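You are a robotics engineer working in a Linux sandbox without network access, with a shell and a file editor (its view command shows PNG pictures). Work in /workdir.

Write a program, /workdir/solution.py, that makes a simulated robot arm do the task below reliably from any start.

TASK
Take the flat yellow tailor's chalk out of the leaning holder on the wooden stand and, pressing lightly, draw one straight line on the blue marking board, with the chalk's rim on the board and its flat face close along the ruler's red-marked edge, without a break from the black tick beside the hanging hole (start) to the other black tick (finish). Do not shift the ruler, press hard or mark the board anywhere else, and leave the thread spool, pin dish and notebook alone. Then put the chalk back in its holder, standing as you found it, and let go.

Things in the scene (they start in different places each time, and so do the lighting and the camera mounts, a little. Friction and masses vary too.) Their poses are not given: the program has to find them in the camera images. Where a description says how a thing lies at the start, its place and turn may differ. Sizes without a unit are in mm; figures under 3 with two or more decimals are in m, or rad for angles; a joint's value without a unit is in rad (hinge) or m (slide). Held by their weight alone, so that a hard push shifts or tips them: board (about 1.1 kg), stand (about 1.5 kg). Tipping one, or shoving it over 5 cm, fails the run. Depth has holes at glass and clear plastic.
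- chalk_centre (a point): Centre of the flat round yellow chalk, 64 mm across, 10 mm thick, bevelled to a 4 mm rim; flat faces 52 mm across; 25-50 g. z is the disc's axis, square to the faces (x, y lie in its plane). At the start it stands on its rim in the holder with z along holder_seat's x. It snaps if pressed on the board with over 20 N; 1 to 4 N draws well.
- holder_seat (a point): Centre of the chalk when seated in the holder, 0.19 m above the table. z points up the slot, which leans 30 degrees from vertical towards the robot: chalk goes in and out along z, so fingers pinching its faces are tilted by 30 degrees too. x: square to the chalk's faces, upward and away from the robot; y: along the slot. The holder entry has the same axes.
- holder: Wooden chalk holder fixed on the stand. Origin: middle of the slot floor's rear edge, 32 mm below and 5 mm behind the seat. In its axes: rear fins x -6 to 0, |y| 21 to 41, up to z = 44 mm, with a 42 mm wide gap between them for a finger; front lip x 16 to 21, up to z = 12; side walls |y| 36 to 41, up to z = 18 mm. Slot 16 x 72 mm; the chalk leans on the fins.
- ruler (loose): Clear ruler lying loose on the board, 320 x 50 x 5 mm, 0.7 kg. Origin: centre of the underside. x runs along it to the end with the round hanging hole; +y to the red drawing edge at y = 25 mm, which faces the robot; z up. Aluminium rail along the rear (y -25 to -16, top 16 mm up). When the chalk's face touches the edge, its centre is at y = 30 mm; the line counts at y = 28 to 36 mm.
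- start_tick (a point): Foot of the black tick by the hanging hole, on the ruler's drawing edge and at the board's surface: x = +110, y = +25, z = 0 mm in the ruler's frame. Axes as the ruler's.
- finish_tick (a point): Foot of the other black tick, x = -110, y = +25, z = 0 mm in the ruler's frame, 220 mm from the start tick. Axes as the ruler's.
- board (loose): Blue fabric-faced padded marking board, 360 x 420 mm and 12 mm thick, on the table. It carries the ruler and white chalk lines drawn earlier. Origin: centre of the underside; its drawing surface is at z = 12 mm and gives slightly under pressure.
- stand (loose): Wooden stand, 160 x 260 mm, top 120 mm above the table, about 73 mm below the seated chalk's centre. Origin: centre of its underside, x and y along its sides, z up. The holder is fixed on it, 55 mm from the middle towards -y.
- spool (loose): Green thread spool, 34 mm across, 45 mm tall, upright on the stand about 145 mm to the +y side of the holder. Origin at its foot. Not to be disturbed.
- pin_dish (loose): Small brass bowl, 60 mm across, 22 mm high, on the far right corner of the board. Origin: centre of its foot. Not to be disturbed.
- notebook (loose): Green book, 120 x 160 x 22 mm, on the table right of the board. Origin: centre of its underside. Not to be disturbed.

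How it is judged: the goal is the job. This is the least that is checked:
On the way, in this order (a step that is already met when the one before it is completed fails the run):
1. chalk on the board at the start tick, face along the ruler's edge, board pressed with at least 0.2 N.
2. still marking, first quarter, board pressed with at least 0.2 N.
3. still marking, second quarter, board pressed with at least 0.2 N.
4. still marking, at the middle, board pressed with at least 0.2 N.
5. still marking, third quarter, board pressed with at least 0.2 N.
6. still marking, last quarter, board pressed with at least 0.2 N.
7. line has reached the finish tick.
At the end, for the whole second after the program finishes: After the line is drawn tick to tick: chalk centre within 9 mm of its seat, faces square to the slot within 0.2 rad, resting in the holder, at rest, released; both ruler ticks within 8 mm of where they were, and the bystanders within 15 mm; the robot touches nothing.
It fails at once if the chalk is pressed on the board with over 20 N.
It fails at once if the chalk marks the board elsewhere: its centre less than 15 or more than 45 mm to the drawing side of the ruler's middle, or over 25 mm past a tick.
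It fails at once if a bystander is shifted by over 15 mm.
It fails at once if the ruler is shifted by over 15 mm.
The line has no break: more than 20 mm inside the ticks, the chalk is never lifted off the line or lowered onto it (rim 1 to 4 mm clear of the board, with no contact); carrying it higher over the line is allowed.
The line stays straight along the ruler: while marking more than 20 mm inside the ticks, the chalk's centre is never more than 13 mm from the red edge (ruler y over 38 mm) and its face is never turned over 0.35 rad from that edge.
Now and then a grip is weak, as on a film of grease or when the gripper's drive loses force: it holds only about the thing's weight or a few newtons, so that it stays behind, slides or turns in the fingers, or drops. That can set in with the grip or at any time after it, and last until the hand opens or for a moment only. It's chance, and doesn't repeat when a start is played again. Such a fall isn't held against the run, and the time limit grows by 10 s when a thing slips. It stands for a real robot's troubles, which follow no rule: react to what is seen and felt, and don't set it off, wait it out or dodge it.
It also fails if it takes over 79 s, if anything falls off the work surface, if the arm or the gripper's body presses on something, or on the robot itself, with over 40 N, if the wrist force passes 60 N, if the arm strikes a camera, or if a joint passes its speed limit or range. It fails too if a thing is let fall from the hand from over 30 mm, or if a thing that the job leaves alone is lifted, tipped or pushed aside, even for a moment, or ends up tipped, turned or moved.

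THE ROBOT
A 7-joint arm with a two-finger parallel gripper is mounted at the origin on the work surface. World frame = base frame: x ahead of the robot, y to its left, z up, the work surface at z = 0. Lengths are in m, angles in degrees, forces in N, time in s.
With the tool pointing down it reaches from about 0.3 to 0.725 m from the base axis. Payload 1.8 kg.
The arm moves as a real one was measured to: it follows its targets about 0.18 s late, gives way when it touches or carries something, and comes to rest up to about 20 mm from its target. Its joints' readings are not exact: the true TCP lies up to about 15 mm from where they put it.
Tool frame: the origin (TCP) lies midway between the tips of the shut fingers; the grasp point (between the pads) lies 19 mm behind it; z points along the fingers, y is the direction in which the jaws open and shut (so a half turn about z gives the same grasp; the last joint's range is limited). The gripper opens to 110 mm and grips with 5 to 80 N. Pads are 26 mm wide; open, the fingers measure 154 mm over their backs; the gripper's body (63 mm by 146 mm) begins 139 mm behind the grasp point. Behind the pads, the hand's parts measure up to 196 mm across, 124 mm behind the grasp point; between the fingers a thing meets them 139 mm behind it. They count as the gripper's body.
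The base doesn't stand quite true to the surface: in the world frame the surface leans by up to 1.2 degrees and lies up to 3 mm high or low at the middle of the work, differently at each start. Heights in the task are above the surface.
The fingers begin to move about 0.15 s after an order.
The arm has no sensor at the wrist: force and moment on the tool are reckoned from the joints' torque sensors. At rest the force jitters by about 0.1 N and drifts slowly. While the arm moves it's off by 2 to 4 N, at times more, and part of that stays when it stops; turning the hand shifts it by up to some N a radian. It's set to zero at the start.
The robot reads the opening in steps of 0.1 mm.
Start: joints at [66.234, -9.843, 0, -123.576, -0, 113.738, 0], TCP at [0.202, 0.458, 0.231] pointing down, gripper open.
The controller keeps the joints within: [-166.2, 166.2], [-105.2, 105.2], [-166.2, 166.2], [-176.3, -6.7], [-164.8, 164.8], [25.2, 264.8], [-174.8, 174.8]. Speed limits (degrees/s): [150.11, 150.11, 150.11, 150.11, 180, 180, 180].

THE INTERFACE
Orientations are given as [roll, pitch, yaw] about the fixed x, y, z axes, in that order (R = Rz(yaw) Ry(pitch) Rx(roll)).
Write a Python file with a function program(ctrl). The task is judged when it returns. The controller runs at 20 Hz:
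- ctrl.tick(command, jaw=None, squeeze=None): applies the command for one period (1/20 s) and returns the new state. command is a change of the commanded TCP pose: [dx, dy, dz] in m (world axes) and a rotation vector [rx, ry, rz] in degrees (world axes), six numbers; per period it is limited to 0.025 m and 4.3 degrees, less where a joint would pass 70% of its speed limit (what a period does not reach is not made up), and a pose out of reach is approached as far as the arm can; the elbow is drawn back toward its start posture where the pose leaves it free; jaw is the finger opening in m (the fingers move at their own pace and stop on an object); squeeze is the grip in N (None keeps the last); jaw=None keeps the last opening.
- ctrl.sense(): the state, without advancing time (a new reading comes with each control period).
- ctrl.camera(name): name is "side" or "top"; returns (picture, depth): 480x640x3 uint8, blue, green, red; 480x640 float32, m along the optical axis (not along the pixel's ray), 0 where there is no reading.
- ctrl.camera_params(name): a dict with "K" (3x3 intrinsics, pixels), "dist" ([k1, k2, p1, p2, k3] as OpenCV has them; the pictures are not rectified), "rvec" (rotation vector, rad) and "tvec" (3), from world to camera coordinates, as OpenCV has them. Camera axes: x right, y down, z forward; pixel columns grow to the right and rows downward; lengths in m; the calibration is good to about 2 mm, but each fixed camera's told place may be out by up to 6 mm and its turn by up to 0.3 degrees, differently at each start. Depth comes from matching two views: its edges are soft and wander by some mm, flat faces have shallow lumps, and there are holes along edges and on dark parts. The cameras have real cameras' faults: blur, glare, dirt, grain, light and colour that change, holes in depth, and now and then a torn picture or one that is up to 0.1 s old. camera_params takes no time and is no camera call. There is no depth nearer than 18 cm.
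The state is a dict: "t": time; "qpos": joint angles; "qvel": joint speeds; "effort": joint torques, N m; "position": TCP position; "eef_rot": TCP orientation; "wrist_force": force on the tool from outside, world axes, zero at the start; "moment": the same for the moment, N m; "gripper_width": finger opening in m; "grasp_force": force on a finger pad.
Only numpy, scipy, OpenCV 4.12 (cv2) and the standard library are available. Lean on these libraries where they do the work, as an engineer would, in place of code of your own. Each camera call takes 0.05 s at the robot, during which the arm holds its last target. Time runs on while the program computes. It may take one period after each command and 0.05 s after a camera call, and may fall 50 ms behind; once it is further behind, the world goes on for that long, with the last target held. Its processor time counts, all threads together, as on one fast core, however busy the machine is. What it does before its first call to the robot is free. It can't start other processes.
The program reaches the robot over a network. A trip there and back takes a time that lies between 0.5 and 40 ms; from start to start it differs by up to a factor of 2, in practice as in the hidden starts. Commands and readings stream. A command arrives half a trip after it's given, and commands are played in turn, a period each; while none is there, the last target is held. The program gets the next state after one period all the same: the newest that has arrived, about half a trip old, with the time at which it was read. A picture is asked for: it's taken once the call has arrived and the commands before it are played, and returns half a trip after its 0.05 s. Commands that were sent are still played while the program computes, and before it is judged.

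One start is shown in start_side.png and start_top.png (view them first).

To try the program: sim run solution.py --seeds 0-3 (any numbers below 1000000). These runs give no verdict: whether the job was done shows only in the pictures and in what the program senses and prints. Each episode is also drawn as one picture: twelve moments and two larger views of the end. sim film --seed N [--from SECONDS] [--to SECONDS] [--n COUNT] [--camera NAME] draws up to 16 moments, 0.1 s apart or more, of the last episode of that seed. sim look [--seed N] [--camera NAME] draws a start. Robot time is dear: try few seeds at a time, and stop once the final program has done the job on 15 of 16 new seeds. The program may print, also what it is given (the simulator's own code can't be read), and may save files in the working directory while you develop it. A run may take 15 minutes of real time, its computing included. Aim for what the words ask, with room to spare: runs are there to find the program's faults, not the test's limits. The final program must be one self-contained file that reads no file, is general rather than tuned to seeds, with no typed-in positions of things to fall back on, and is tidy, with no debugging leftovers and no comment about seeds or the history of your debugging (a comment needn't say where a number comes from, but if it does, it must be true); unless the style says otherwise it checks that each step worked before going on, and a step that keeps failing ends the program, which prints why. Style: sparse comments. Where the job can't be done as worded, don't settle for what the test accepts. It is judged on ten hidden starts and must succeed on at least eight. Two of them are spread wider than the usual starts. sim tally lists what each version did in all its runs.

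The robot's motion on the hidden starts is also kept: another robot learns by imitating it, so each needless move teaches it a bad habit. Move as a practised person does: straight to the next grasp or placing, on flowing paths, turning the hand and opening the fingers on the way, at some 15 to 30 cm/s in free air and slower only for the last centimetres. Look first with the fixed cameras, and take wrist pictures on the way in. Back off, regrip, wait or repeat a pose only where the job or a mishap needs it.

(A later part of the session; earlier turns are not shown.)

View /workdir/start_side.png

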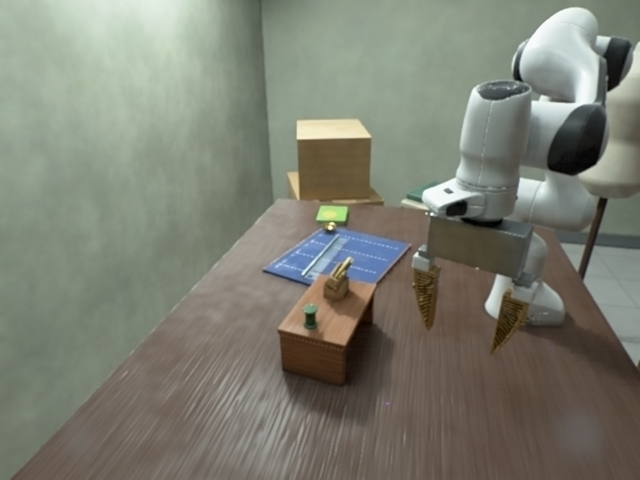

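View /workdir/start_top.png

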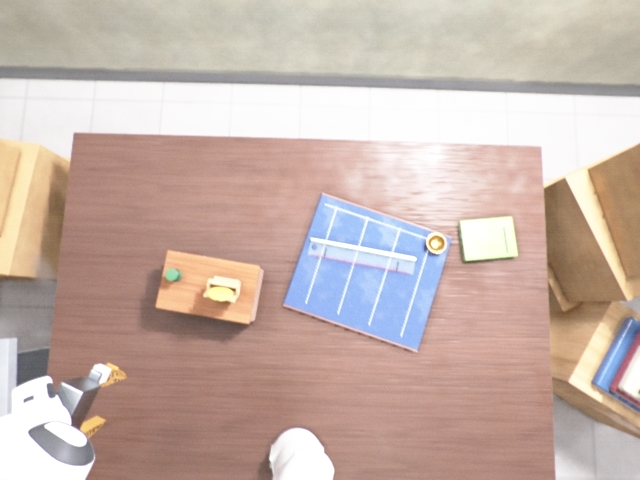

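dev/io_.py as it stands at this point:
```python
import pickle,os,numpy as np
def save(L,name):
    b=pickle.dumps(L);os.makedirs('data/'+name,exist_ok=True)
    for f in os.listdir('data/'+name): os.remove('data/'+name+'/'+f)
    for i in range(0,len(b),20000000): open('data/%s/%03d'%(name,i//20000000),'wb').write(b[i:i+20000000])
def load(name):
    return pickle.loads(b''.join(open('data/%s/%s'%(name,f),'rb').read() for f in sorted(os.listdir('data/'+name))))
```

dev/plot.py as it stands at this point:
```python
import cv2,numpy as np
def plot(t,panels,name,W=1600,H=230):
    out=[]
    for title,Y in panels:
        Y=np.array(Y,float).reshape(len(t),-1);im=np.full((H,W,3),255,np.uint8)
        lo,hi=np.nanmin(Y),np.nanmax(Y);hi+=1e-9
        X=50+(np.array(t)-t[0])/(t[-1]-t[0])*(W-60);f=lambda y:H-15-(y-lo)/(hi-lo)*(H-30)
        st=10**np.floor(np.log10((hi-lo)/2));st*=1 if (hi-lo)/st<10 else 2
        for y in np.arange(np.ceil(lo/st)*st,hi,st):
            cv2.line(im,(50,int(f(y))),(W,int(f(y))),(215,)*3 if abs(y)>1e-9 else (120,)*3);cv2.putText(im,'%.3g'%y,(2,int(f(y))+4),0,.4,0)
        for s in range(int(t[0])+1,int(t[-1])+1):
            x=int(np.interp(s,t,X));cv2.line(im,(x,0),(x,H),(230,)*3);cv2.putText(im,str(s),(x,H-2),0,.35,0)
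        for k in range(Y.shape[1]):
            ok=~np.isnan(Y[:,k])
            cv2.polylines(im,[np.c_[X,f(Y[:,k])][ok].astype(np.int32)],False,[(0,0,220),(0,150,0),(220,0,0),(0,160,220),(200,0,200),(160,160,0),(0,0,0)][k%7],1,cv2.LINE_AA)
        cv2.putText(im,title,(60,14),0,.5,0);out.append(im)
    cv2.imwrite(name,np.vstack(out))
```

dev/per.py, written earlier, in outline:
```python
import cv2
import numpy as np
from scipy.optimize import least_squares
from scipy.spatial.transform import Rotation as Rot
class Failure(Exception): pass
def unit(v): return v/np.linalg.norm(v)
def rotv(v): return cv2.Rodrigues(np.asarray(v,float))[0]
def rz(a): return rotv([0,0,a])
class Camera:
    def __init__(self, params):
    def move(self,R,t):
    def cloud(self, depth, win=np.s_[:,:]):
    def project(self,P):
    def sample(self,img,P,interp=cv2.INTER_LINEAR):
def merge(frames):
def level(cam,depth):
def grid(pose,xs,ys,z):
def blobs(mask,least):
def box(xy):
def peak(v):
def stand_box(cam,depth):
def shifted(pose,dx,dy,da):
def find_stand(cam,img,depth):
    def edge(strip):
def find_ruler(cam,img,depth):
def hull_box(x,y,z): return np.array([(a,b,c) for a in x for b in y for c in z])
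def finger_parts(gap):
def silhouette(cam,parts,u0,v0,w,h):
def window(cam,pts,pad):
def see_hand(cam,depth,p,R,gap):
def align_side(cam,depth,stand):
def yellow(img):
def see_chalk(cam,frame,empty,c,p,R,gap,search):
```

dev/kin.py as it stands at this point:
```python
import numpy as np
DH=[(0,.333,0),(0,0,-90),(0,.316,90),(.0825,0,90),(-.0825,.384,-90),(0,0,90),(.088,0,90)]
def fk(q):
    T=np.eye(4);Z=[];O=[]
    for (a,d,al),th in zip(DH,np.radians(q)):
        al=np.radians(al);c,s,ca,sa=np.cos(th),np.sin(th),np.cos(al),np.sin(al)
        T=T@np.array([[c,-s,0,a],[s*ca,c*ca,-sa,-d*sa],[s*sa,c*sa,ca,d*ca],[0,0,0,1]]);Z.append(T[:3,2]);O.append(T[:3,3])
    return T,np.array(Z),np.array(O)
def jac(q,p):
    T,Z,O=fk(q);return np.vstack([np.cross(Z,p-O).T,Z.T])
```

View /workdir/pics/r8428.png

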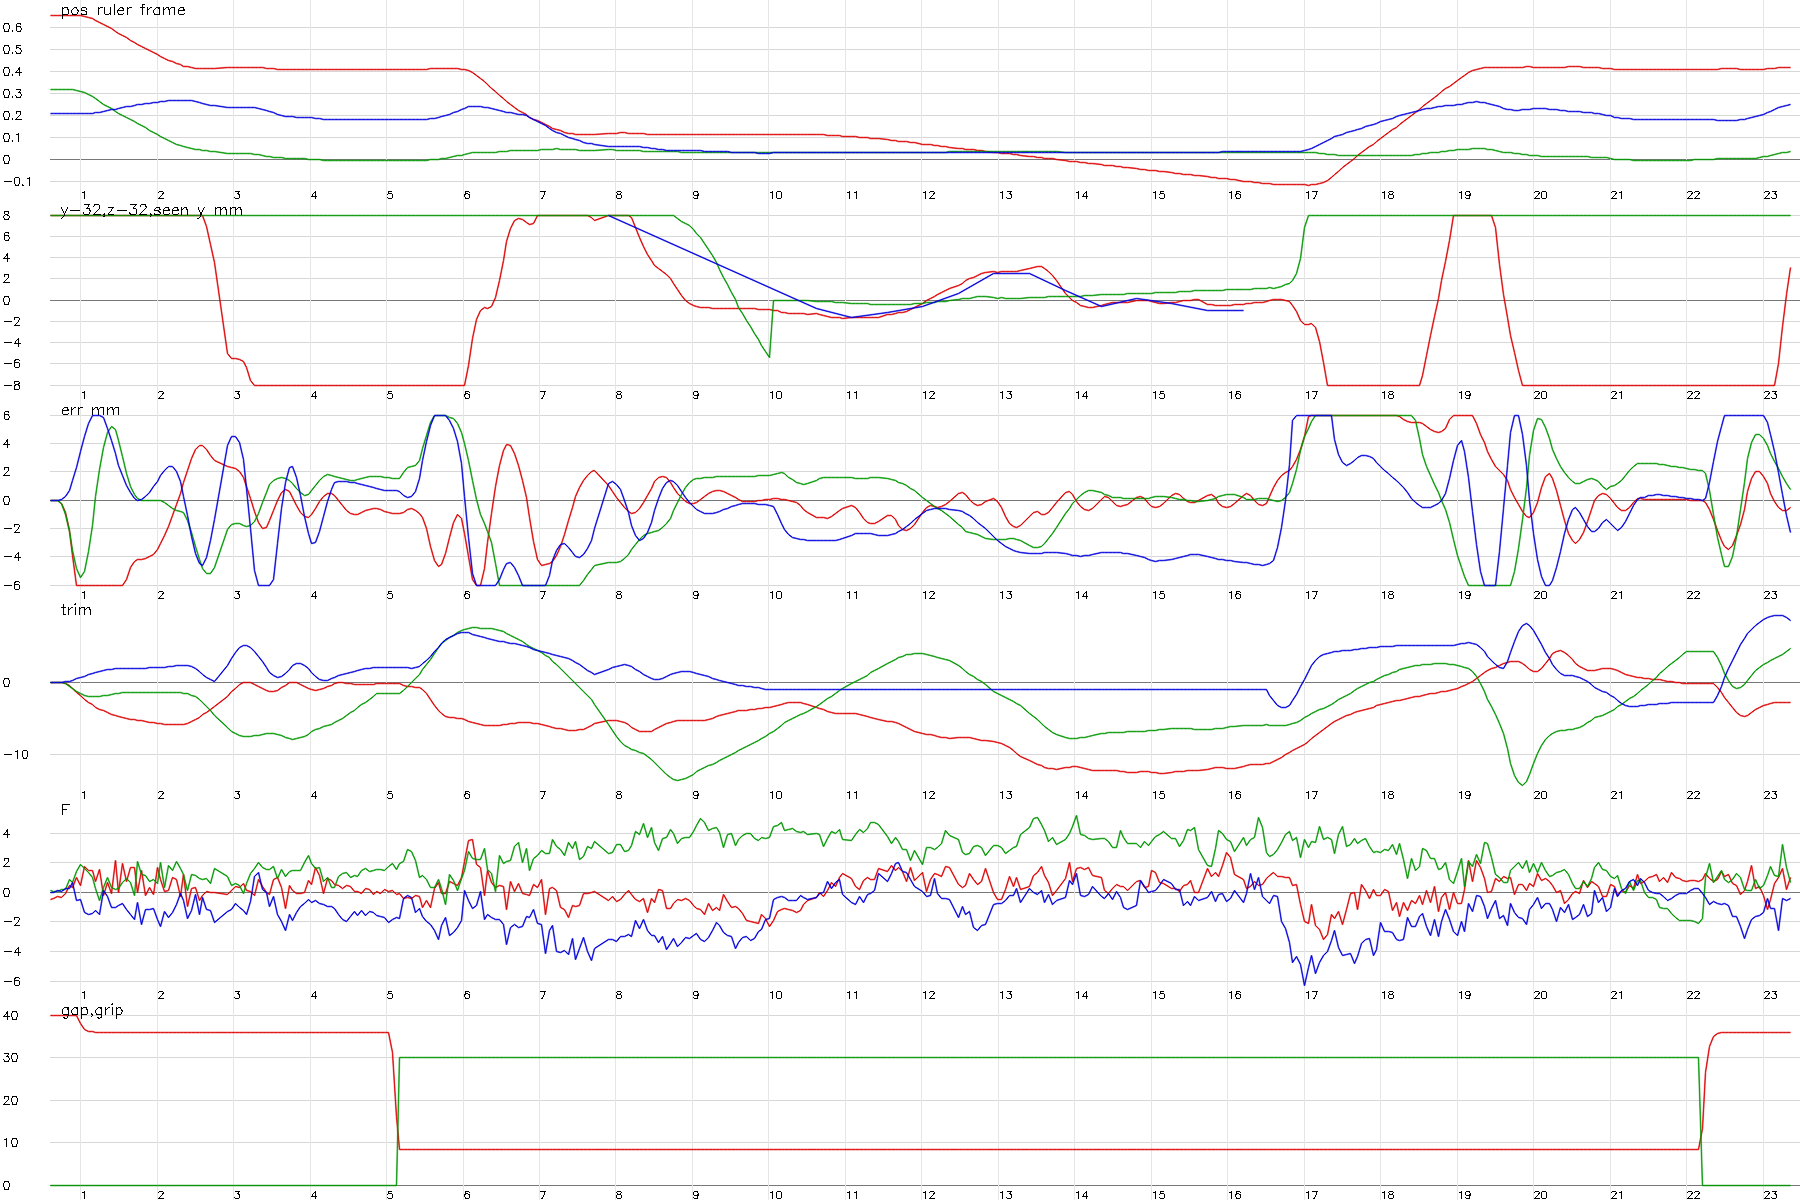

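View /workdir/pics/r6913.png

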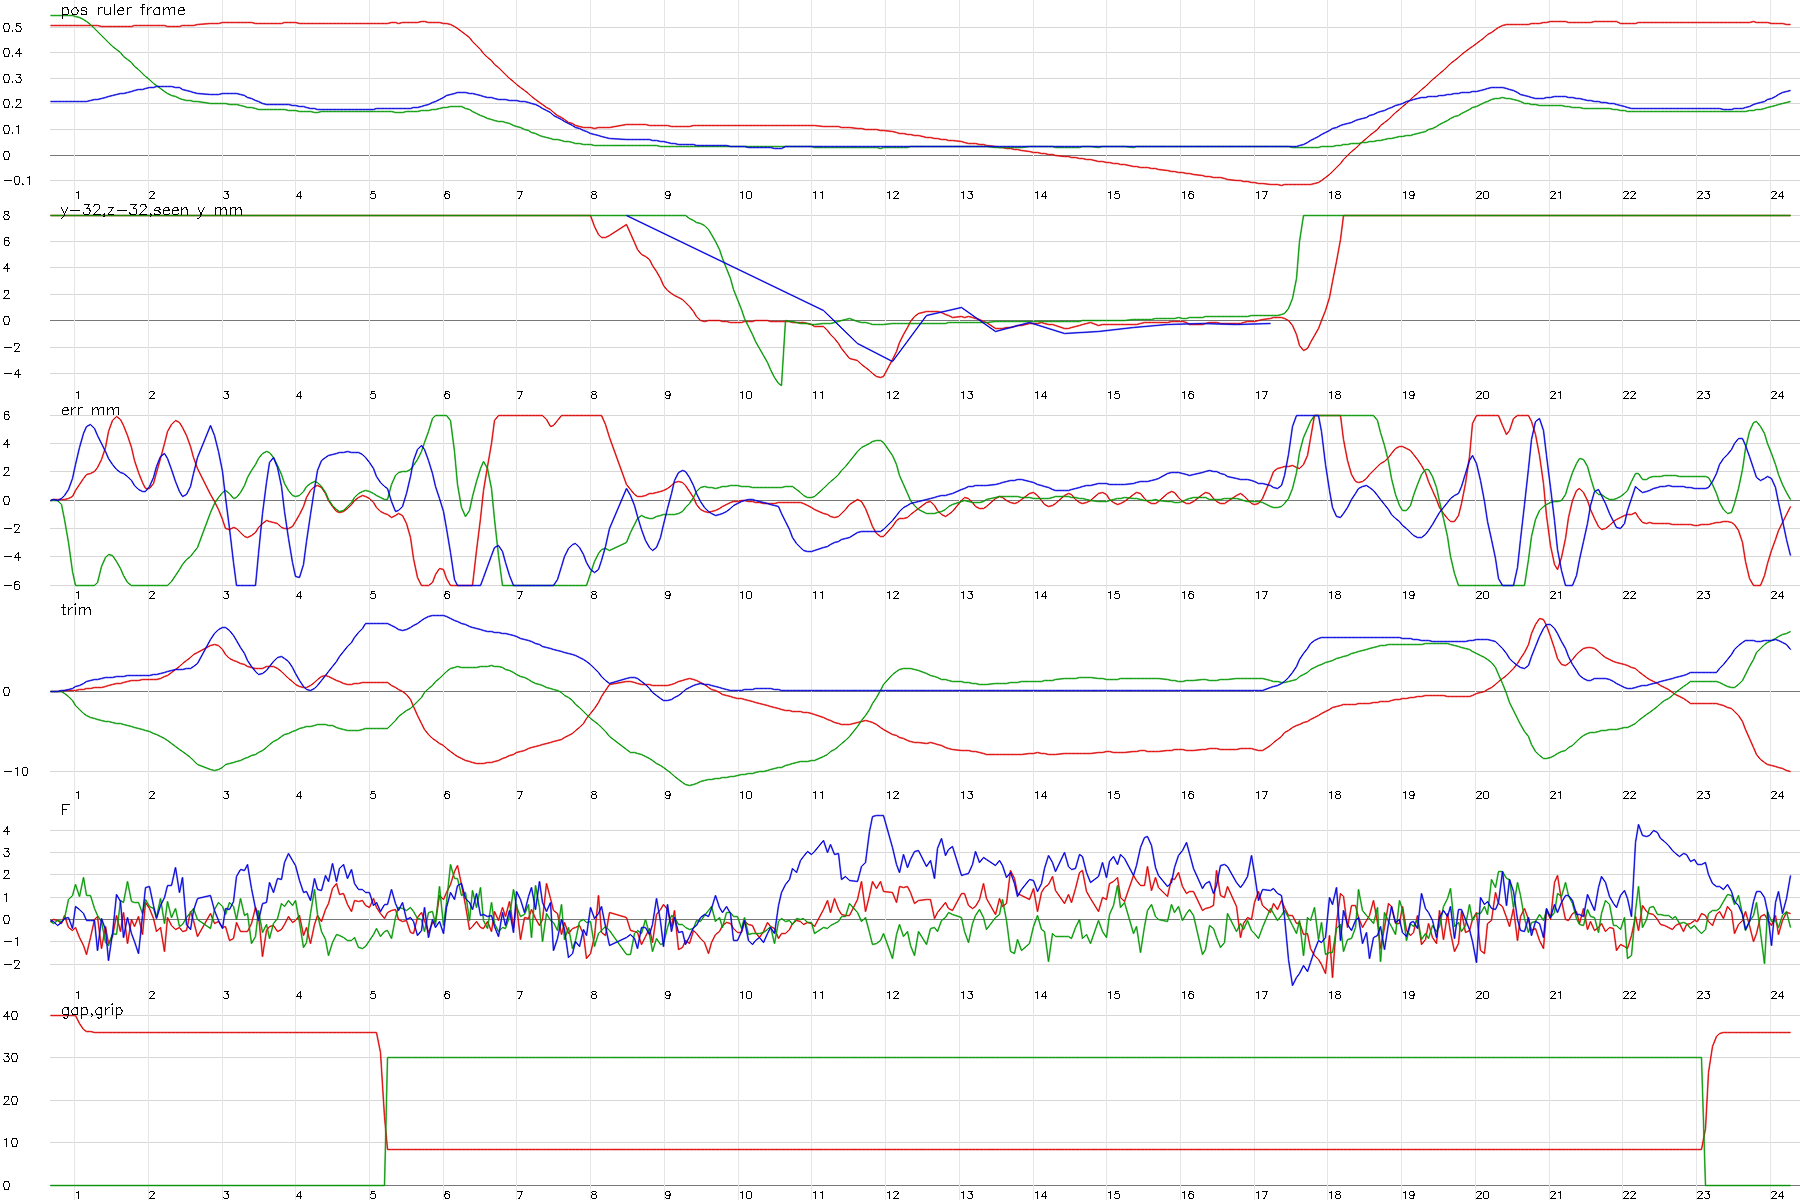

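```bash
cd /workdir; cat dev/kin.py dev/io_.py > dev/e2.py; cat >> dev/e2.py <<'E'
from scipy.spatial.transform import Rotation as Rot
def tcp(q):
    T,_,_=fk(q);return T[:3,3]+T[:3,2]*.3483,T[:3,:3]
def program(ctrl):
    p,R=tcp([66.234,-9.843,0,-123.576,0,113.738,0]);st=[p,R];L=[]
    def tick(p,R,q=None):
        s=ctrl.tick(np.r_[p-st[0],np.degrees(Rot.from_matrix(R@st[1].T).as_rotvec())]);st[:]=p,R;L.append((p,R,s,q))
    a=np.array([66.234,-9.843,0,-123.576,0,113.738,0]);b=np.array([-10,12,0,-105,0,117,-100.])
    for u in np.linspace(0,1,60): tick(*tcp(a+(b-a)*u*u*(3-2*u)))
    for _ in range(100): tick(*tcp(b))
    tri=np.interp(np.arange(160),[0,30,90,150,160],[0,1,-1,1,.66])
    for j,A in((1,2),(3,2.5),(5,4),(4,4),(0,2.5),(6,5)):
        for u in tri:
            q=b.copy();q[j]+=A*u;tick(*tcp(q),q)
        b=q
    for u in tri:
        q=b+np.array([0,1,0,1.5,0,-.7,0])*3*u;tick(*tcp(q),q)
    save(L,'e2_%d'%(abs(ctrl.camera_params('top')['tvec'][0])*1000))
E
sim run dev/e2.py --seeds 0-1; cat > dev/v9.py <<'E'
import sys;sys.path.insert(0,'dev')
from io_ import *;from plot import *
P=[]
for n in('e2_41','e2_18'):
    g=[x for x in load(n) if x[3] is not None];t=[x[2]['t'] for x in g];C=np.array([x[3] for x in g]);Q=np.array([x[2]['qpos'] for x in g]);V=np.array([x[2]['qvel'] for x in g])
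    P+=[('cmd-q j2,j4,j6',(C-Q)[:,[1,3,5]]),('cmd-q j1,j3,j5,j7',(C-Q)[:,[0,2,4,6]]),('v',V)]
plot(t,P,'pics/a.png',W=1900)
E
python3 dev/v9.py
```

View /workdir/pics/a.png

```text
seed 0: ran (65.31 s)
  peaks (forces smoothed over 0.04 s; joint_speed as a share of its limit): {'wrist_N': 3.47, 'joint_speed': 0.3}
seed 1: ran (65.31 s)
  peaks (forces smoothed over 0.04 s; joint_speed as a share of its limit): {'wrist_N': 4.48, 'joint_speed': 0.29}
seed 0 drawn, picture: /workdir/pics/film_22_0.png
seed 1 drawn, picture: /workdir/pics/film_22_1.png
2 run
```

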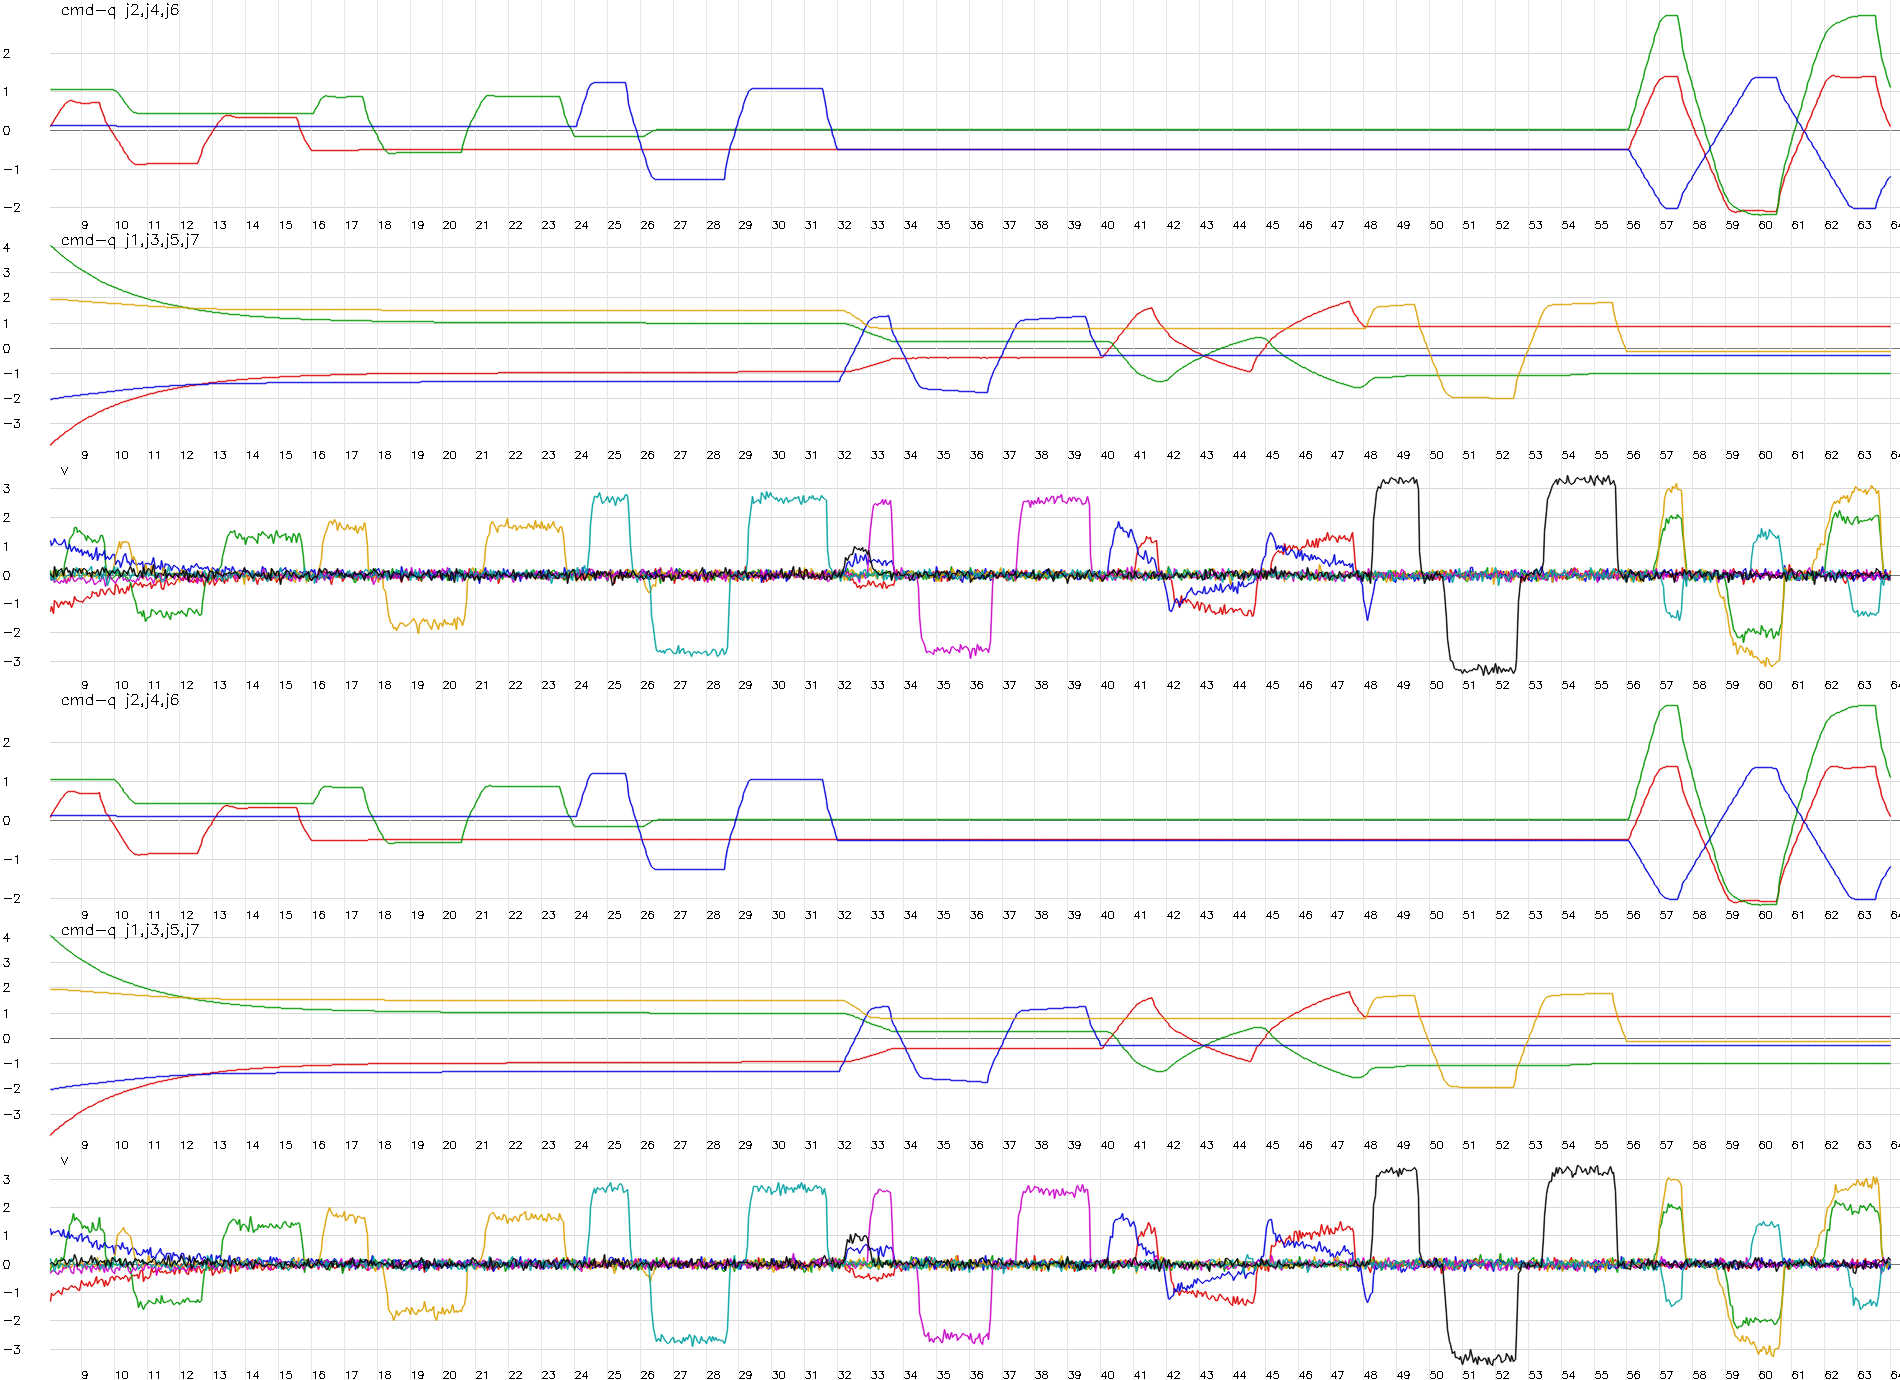

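```bash
cd /workdir; cat > dev/id3.py <<'E'
import sys,pickle;sys.path.insert(0,'dev')
from per import *;from io_ import *;from plot import *;from kin import *
np.set_printoptions(precision=3,suppress=True,linewidth=150)
q0=np.array([66.234,-9.843,0,-123.576,0,113.738,0])
def tcp(q):
    T,_,_=fk(q);return T[:3,3]+T[:3,2]*.3483,T[:3,:3]
def emu(g,k,w):
    q=q0.copy();o=[]
    for p,R,*_ in g:
        for it in range(2):
            x,Rq=tcp(q);J=jac(q,x);Ji=np.linalg.pinv(J)
            dq=np.degrees(Ji@np.r_[p-x,Rot.from_matrix(R@Rq.T).as_rotvec()])
            if it==0:dq+=(np.eye(7)-Ji@J)@((q0-q)*w)*k
            q=q+dq
        o.append(q)
    return np.array(o)
for n in('e1_539','e1_463'):
  g=load(n)['log'];Q=np.array([x[2]['qpos'] for x in g]);V=np.array([x[2]['qvel'] for x in g])
  for w in([0,0,1,0,0,0,0],[0,1,1,1,0,0,0],[0,1,1,1,1,1,0]):
    print(n,w,[round(np.abs(emu(g,k,np.array(w))-Q-V*.2).mean(),2) for k in(.03,.04,.05,.06,.08)])
E
python3 dev/id3.py
```

```text
e1_539 [0, 0, 1, 0, 0, 0, 0] [np.float64(2.63), np.float64(1.87), np.float64(1.57), np.float64(1.56), np.float64(1.64)]
e1_539 [0, 1, 1, 1, 0, 0, 0] [np.float64(2.5), np.float64(1.8), np.float64(1.56), np.float64(1.57), np.float64(1.68)]
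e1_539 [0, 1, 1, 1, 1, 1, 0] [np.float64(1.14), np.float64(1.25), np.float64(1.65), np.float64(1.94), np.float64(2.33)]
e1_463 [0, 0, 1, 0, 0, 0, 0] [np.float64(2.86), np.float64(2.32), np.float64(2.0), np.float64(1.88), np.float64(1.83)]
e1_463 [0, 1, 1, 1, 0, 0, 0] [np.float64(2.65), np.float64(2.19), np.float64(1.97), np.float64(1.9), np.float64(1.89)]
e1_463 [0, 1, 1, 1, 1, 1, 0] [np.float64(0.91), np.float64(1.16), np.float64(1.42), np.float64(1.62), np.float64(1.88)]
```

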